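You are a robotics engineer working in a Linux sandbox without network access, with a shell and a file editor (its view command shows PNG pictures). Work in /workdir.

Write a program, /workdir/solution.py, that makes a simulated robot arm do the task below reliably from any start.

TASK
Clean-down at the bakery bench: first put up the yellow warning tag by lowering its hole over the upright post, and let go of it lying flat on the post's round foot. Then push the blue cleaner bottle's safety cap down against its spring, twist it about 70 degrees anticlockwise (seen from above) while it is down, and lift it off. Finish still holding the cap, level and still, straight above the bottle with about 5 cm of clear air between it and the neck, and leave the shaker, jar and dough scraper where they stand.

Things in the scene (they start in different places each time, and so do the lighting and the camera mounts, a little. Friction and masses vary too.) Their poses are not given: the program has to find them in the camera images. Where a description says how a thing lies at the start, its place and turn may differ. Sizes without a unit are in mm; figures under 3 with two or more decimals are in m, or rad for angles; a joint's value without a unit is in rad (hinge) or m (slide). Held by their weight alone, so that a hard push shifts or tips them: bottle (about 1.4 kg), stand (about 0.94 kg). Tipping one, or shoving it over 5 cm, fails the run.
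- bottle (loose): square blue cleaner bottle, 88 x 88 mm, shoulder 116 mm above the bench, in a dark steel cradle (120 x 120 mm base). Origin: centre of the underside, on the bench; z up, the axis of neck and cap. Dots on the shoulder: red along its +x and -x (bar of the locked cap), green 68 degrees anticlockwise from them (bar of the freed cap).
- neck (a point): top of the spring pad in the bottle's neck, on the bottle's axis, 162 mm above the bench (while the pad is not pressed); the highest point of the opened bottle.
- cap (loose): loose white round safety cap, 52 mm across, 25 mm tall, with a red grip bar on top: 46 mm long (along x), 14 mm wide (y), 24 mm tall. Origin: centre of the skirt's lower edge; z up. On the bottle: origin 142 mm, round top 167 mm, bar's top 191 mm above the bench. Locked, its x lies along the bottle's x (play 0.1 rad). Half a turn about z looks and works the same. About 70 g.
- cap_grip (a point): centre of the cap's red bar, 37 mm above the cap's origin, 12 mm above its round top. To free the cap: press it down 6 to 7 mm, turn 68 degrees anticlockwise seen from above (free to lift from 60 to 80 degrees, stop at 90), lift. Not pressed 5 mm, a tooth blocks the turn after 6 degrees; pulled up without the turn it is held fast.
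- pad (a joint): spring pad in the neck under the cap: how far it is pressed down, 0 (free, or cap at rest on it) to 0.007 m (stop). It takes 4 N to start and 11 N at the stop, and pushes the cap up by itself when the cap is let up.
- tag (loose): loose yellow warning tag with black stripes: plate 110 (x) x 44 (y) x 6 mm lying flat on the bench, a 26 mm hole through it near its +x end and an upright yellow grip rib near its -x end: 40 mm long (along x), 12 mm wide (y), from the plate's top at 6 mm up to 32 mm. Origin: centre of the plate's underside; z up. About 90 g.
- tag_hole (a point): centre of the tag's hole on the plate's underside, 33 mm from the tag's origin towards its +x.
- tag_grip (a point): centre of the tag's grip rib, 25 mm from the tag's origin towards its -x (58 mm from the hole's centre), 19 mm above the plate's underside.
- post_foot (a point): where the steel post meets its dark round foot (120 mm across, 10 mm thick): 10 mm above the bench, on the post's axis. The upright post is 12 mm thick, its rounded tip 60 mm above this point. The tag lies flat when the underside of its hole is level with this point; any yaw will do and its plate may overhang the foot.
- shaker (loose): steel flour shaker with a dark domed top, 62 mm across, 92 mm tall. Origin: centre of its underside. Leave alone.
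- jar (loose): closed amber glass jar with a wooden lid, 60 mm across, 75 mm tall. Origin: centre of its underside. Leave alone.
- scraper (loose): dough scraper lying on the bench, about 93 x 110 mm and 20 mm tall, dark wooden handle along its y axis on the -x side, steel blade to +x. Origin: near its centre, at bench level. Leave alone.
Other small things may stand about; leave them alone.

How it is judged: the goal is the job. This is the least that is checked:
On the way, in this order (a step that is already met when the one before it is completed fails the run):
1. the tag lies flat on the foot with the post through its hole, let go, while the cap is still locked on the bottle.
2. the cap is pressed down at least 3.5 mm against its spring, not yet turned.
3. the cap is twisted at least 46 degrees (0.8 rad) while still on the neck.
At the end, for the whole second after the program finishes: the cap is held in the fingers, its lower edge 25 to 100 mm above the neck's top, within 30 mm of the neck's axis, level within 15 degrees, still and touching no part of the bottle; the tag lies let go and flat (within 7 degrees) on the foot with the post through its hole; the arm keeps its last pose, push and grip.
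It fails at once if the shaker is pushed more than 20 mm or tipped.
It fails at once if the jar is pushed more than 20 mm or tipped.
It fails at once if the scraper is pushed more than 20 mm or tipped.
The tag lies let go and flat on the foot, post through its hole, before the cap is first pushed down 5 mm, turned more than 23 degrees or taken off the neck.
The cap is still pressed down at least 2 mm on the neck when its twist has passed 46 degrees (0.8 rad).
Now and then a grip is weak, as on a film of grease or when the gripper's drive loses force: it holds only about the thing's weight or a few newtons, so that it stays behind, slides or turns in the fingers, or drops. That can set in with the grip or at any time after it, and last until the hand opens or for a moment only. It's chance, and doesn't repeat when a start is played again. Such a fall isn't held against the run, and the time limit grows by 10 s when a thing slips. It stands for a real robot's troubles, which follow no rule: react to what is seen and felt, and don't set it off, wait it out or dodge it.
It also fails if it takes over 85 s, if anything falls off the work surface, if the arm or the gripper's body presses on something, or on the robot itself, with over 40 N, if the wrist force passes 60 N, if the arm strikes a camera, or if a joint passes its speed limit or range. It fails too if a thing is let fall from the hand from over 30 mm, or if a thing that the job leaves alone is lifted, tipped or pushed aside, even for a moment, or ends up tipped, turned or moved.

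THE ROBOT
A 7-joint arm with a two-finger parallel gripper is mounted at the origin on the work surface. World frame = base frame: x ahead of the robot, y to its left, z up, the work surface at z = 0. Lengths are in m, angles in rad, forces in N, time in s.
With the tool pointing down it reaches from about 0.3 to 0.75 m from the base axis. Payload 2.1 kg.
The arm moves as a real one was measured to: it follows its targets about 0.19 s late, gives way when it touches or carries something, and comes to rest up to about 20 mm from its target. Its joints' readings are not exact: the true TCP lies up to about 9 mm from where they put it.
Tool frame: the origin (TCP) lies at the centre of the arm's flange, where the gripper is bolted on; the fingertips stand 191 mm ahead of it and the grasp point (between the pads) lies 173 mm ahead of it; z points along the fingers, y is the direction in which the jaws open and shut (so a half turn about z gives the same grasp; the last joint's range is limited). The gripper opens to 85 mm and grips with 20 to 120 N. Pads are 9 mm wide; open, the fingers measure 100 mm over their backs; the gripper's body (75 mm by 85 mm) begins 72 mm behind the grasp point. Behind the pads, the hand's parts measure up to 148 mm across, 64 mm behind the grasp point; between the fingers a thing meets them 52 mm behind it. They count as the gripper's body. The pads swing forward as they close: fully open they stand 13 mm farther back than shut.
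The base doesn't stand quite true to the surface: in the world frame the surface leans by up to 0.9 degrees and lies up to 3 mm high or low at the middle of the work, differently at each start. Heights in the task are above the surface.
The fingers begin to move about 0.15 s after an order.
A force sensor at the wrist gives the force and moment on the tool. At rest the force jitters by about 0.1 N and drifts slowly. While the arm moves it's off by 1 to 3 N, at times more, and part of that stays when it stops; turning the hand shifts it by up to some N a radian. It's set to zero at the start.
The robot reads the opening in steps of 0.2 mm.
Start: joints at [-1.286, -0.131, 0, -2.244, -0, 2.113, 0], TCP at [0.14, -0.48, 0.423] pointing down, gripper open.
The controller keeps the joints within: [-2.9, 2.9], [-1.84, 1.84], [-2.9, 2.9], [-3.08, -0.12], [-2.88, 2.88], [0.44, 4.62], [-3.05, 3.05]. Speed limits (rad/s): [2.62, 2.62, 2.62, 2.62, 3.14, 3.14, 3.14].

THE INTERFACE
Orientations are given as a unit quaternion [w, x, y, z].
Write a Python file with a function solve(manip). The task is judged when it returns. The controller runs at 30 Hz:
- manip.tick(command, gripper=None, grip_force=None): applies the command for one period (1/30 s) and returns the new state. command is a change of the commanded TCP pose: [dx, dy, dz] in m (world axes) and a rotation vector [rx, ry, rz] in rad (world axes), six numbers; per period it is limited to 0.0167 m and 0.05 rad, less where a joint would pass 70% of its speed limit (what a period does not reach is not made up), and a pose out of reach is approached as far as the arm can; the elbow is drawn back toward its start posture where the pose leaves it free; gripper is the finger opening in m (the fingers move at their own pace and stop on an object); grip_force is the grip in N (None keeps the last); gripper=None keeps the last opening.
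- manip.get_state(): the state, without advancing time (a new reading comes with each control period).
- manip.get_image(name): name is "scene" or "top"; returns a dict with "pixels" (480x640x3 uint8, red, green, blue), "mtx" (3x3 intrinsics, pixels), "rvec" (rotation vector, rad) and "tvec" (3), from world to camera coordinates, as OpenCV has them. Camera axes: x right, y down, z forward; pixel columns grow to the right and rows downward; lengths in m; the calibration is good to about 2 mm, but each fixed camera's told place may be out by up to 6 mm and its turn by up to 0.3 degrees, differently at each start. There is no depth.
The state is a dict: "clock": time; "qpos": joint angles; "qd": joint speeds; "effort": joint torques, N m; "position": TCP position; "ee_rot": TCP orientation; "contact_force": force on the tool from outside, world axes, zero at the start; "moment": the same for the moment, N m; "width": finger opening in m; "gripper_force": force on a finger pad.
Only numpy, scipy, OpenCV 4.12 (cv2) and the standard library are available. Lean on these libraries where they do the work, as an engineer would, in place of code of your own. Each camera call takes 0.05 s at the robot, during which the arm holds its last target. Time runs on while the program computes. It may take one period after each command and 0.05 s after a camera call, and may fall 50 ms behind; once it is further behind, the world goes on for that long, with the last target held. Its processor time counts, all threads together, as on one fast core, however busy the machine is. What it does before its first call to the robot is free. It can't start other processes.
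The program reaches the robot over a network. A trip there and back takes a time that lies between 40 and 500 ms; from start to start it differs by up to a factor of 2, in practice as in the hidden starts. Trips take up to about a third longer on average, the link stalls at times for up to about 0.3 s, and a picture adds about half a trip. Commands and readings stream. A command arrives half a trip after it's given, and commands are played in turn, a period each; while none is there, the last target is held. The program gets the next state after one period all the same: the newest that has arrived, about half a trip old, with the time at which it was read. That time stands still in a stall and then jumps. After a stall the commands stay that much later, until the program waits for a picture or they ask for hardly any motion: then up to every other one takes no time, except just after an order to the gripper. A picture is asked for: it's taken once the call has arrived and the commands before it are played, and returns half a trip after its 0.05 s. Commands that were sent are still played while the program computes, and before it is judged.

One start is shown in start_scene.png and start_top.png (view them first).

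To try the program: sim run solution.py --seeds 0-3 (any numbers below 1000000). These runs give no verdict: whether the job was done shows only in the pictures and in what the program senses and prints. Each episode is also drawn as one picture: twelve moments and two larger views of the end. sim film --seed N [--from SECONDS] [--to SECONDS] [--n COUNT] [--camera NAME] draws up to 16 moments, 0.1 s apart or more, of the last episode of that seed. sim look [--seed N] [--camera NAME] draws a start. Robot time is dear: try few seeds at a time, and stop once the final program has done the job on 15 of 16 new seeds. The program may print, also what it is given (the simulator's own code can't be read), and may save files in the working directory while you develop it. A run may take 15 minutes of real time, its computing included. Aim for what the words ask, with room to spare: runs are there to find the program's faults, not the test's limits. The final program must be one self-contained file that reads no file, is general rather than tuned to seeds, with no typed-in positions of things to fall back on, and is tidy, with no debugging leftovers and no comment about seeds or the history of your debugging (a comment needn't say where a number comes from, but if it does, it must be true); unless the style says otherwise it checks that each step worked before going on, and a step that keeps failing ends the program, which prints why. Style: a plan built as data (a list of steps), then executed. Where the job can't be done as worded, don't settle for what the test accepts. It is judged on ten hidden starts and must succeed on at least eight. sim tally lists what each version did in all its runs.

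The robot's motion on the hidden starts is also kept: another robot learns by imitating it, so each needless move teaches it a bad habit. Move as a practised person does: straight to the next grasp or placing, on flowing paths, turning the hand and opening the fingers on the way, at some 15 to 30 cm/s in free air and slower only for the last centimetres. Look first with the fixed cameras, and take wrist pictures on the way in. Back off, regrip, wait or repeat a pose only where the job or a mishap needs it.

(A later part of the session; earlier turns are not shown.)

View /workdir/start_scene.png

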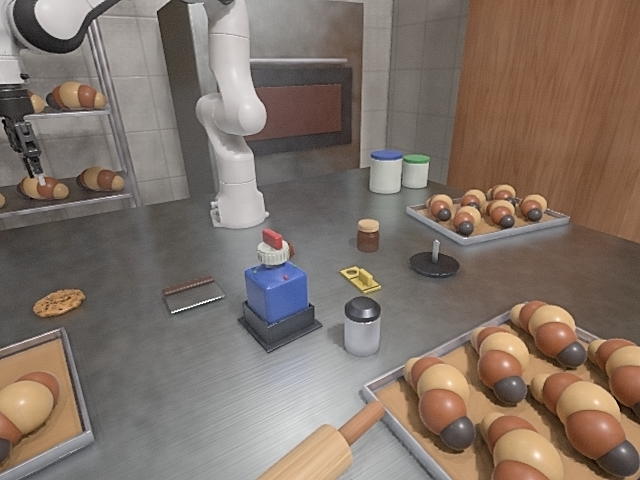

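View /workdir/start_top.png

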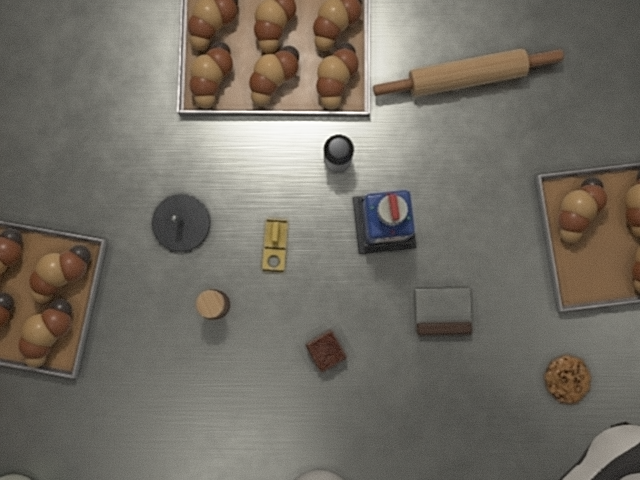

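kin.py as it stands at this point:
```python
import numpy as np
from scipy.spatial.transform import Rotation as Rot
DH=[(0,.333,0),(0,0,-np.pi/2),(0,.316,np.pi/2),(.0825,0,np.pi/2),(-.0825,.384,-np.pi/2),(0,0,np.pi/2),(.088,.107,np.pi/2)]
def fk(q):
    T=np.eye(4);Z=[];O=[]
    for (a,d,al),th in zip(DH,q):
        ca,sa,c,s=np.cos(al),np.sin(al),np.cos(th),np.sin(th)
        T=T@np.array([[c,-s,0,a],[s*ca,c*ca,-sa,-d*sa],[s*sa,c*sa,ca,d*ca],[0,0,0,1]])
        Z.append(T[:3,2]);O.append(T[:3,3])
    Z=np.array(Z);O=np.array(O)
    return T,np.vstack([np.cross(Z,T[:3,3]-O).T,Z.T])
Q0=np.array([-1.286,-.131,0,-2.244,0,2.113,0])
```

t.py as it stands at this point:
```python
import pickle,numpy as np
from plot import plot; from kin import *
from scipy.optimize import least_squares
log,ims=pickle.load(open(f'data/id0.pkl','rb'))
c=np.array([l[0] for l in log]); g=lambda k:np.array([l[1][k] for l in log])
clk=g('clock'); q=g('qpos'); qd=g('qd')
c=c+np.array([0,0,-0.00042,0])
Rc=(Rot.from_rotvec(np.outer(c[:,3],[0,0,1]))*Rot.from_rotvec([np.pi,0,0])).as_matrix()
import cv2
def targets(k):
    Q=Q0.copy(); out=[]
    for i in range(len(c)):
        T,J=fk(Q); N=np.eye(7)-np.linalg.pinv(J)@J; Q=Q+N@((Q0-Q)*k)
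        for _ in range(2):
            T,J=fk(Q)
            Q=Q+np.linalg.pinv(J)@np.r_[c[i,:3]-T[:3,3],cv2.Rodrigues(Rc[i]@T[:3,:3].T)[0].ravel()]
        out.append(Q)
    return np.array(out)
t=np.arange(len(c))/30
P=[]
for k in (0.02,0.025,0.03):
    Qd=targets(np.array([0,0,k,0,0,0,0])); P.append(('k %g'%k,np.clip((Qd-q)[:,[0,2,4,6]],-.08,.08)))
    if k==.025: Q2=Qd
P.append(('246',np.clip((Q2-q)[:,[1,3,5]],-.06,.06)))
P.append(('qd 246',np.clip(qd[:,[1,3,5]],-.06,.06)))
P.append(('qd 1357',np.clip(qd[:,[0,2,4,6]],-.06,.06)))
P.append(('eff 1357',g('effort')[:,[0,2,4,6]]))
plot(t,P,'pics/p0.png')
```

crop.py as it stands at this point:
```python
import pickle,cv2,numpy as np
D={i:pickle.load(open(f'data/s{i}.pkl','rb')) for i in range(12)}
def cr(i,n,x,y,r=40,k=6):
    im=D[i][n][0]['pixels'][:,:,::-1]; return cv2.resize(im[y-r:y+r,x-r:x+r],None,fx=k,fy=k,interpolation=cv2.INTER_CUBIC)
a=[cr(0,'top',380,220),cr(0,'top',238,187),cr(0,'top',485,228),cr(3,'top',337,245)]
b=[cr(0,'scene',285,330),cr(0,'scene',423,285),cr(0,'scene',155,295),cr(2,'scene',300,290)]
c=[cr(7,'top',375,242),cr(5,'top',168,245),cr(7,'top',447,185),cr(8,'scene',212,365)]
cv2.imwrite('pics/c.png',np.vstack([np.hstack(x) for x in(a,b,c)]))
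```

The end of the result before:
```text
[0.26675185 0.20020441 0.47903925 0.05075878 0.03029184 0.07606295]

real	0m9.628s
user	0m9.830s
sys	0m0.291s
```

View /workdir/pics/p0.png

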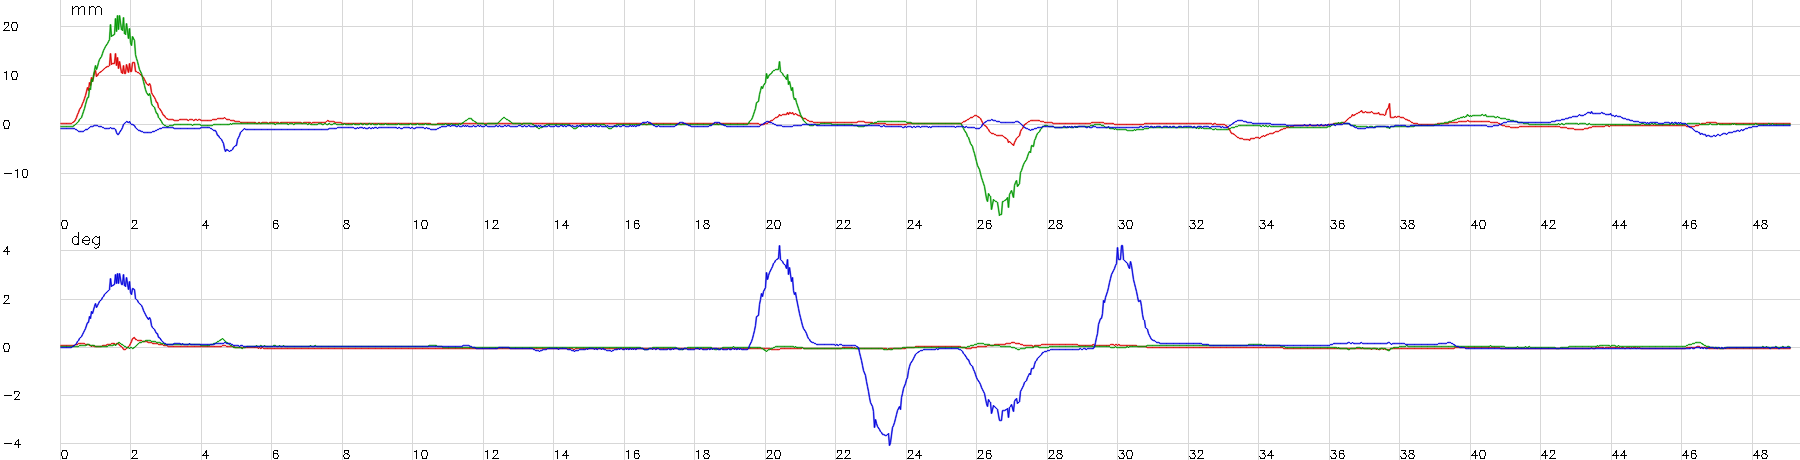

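```bash
cd /workdir; sed -i 's/s.Qs=\[Q0\]\*2/s.Qs=[Q0]*3/' arm_model.py; cat > t.py <<'E'
import pickle,cv2,numpy as np
from kin import *
rows=[]
for sd in (0,1):
    log,ims=pickle.load(open(f'data/id{sd}.pkl','rb'));r=[];r2=[]
    for i in (1,2,3,5):
        _,top,sc,s=ims[i];T=fk(s['qpos'])[0]
        for c,z,R,o in((top,-.19,48,r),(sc,.15,48,r2)):
            pr=lambda P:cv2.projectPoints((P@T[:3,:3].T+T[:3,3]),c['rvec'],c['tvec'],c['mtx'],None)[0][:,0]
            u=pr(np.array([[0,0,z]]))[0].round().astype(int)
            im=cv2.copyMakeBorder(c['pixels'][:,:,::-1],R,R,R,R,0)[u[1]:u[1]+2*R,u[0]:u[0]+2*R];im=cv2.resize(im,None,fx=5,fy=5,interpolation=cv2.INTER_CUBIC)
            if c is sc: im=(255*(im/255)**.6).astype(np.uint8)
            P=np.array([[0,0,z]]) if c is top else np.array([[0,s['width']/2,.191],[0,-s['width']/2,.191]])
            for p in pr(P): cv2.circle(im,((p-u+R+.5)*5).astype(int),3,(0,0,255),-1)
            o.append(im)
    rows+=[np.hstack(r),np.hstack(r2)]
cv2.imwrite('pics/c.png',np.vstack(rows))
E
python3 t.py
```

View /workdir/pics/c.png

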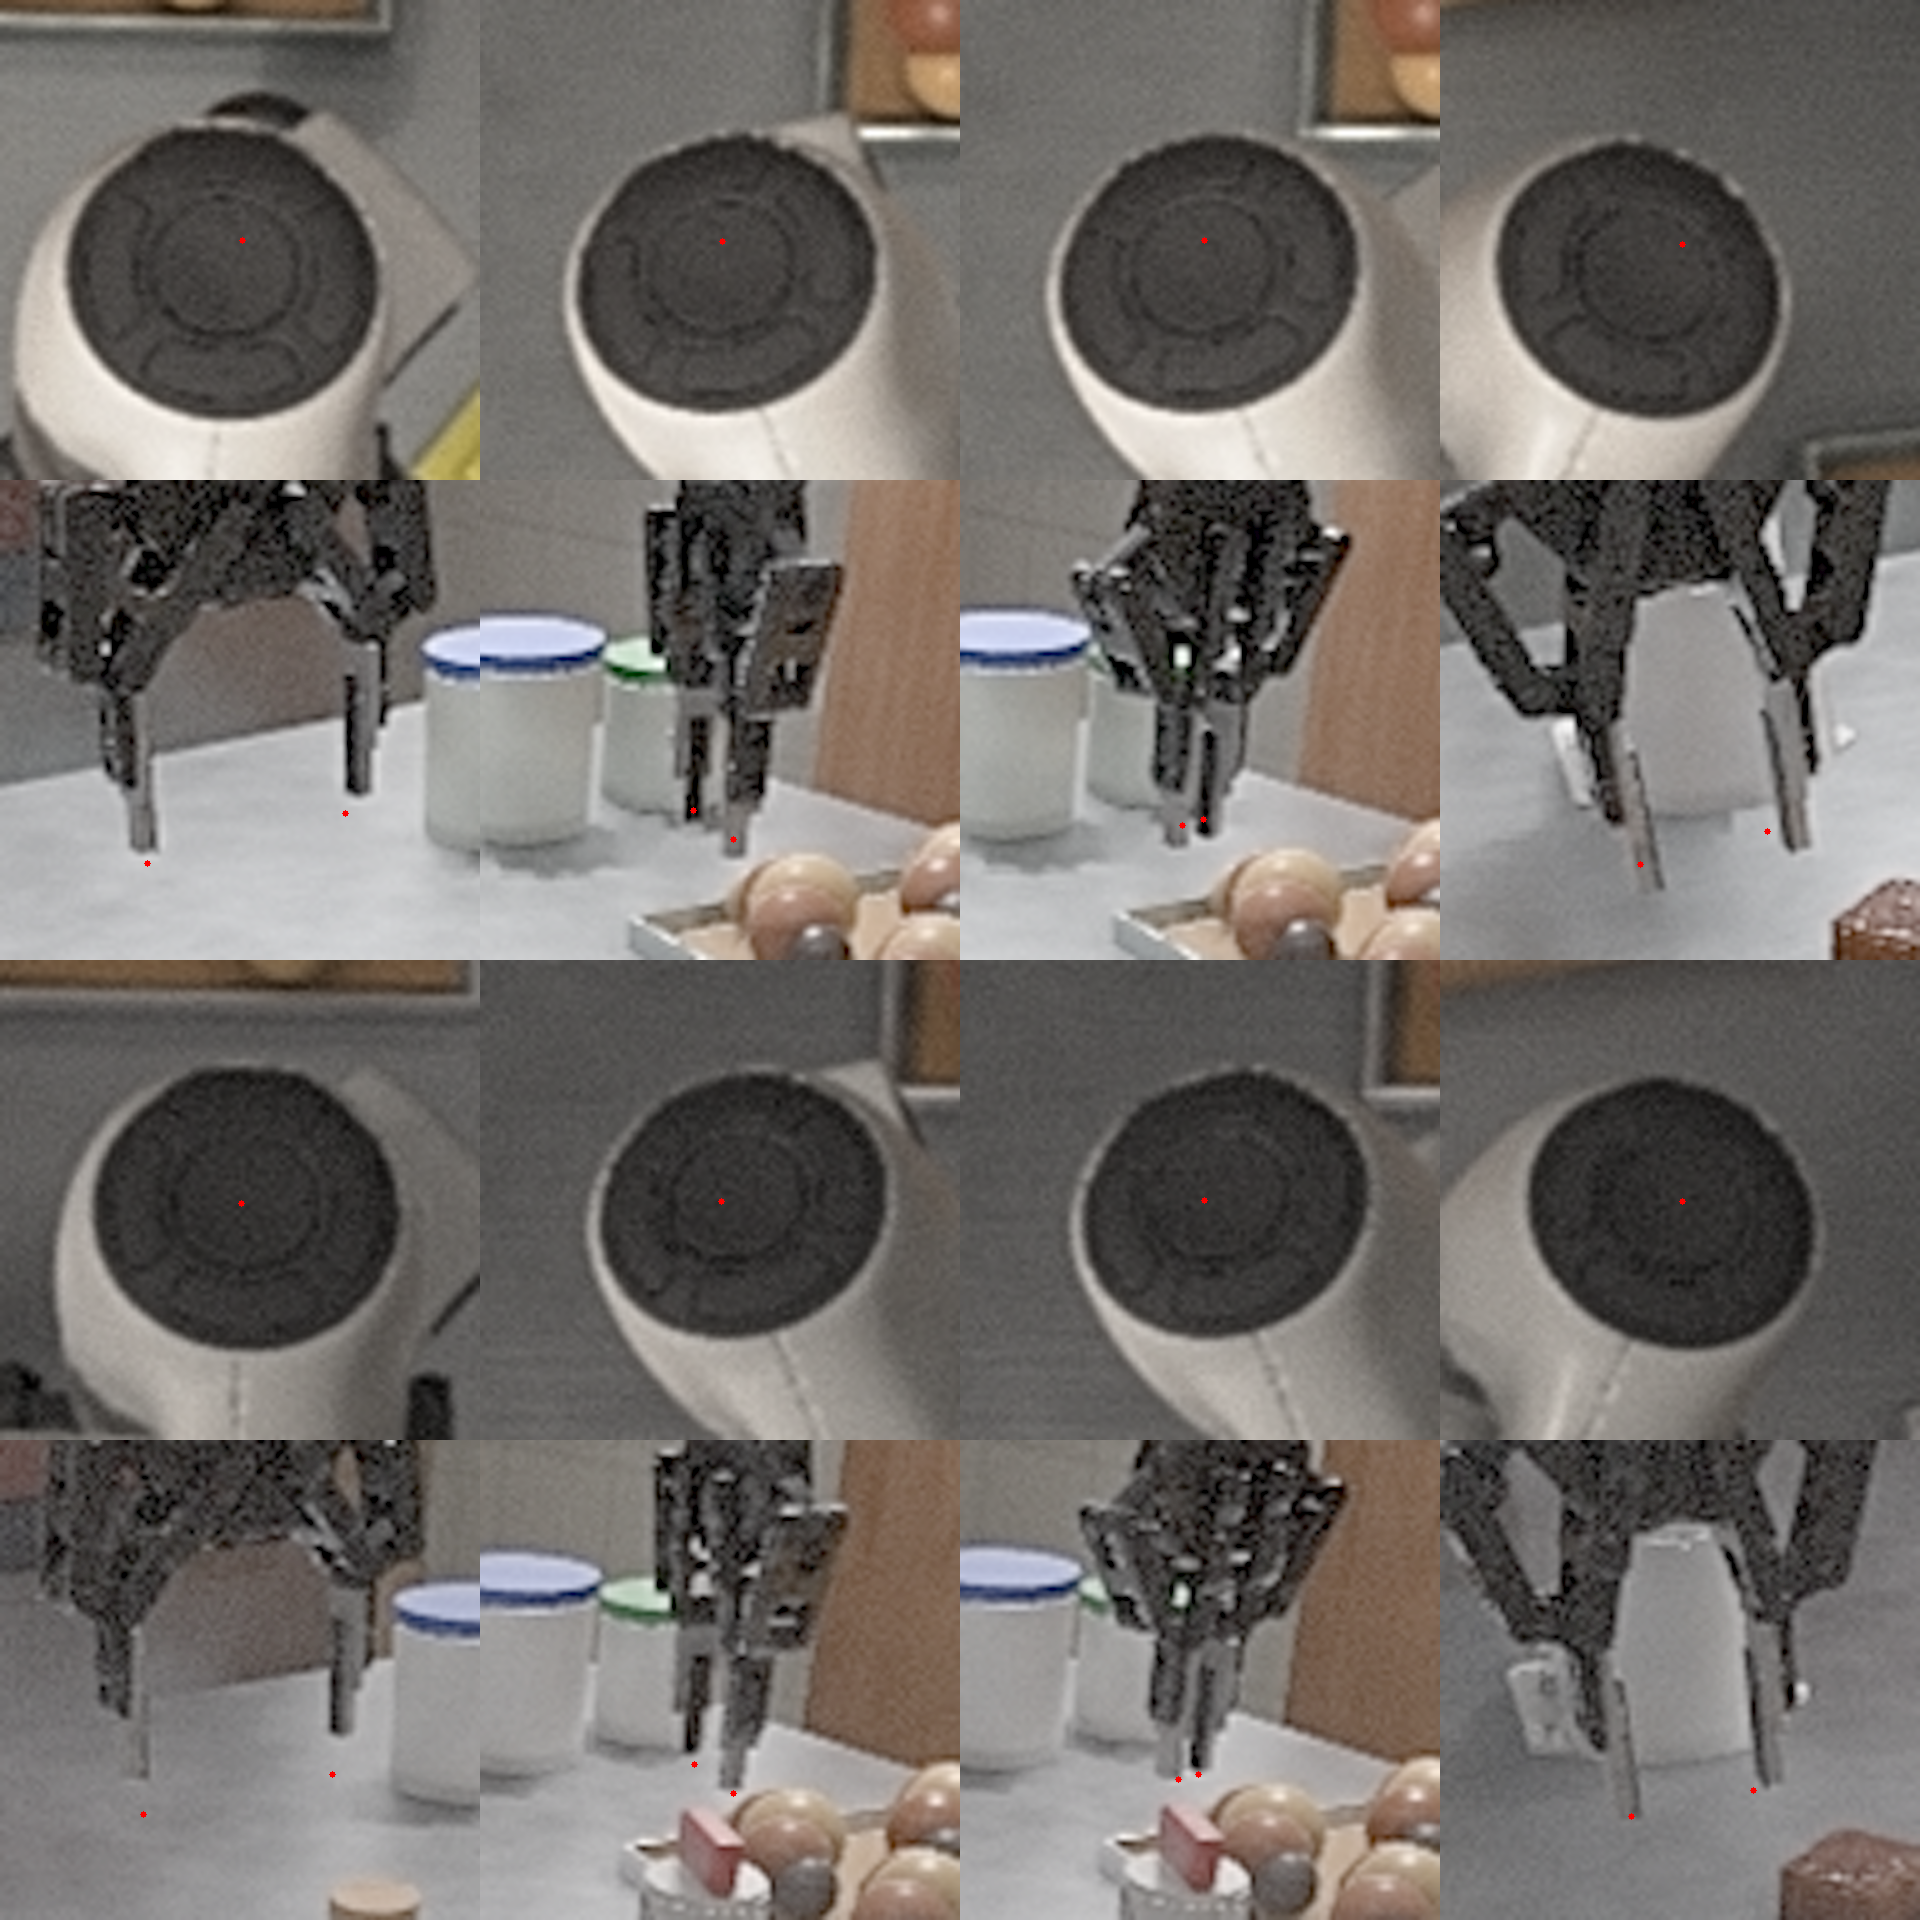

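```bash
cd /workdir; cat > t.py <<'E'
import pickle,cv2,numpy as np
def bal(p):
    f=p.astype(np.float32); m=np.median((f/(f.mean(2,keepdims=True)+1))[200:480:4,100:540:4].reshape(-1,3),0); return f/m.astype(np.float32)
def sc(f):
    r,g,b=cv2.split(f); top=f.max(2)+25
    y=(np.minimum(r,g)-b-abs(r-g))/top; rd=(r-np.maximum(g,b)-1.5*abs(g-b))/top; bl=(b-np.maximum(r,g))/top
    return y,rd,bl
for n in('top','scene'):
  out=[]
  for i in range(12):
    f=bal(pickle.load(open(f'data/s{i}.pkl','rb'))[n][0]['pixels']); y,rd,bl=sc(f)
    out.append(np.clip(np.dstack([bl,y,rd])*2,0,1)[90:420]*255)
  cv2.imwrite(f'pics/m_{n}.png',np.vstack([np.hstack(out[i*3:i*3+3]) for i in range(4)]))
out=[]
for i in range(12):
    f=bal(pickle.load(open(f'data/s{i}.pkl','rb'))['top'][0]['pixels'])
    L=np.log(cv2.GaussianBlur(f,(0,0),1.2)+15); g=np.hypot(cv2.Sobel(L,cv2.CV_32F,1,0),cv2.Sobel(L,cv2.CV_32F,0,1)).max(2)/8
    out.append(np.dstack([np.clip(g/.06,0,1)*255,(g>.045)*255,(g>.07)*255])[90:420])
cv2.imwrite(f'pics/c.png',np.vstack([np.hstack(out[i*3:i*3+3]) for i in range(4)]))
E
python3 t.py
```

View /workdir/pics/m_top.png

View /workdir/pics/m_scene.png

View /workdir/pics/c.png

```text
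[ WARN:0@0.850] global loadsave.cpp:1063 imwrite_ Unsupported depth image for selected encoder is fallbacked to CV_8U.
```

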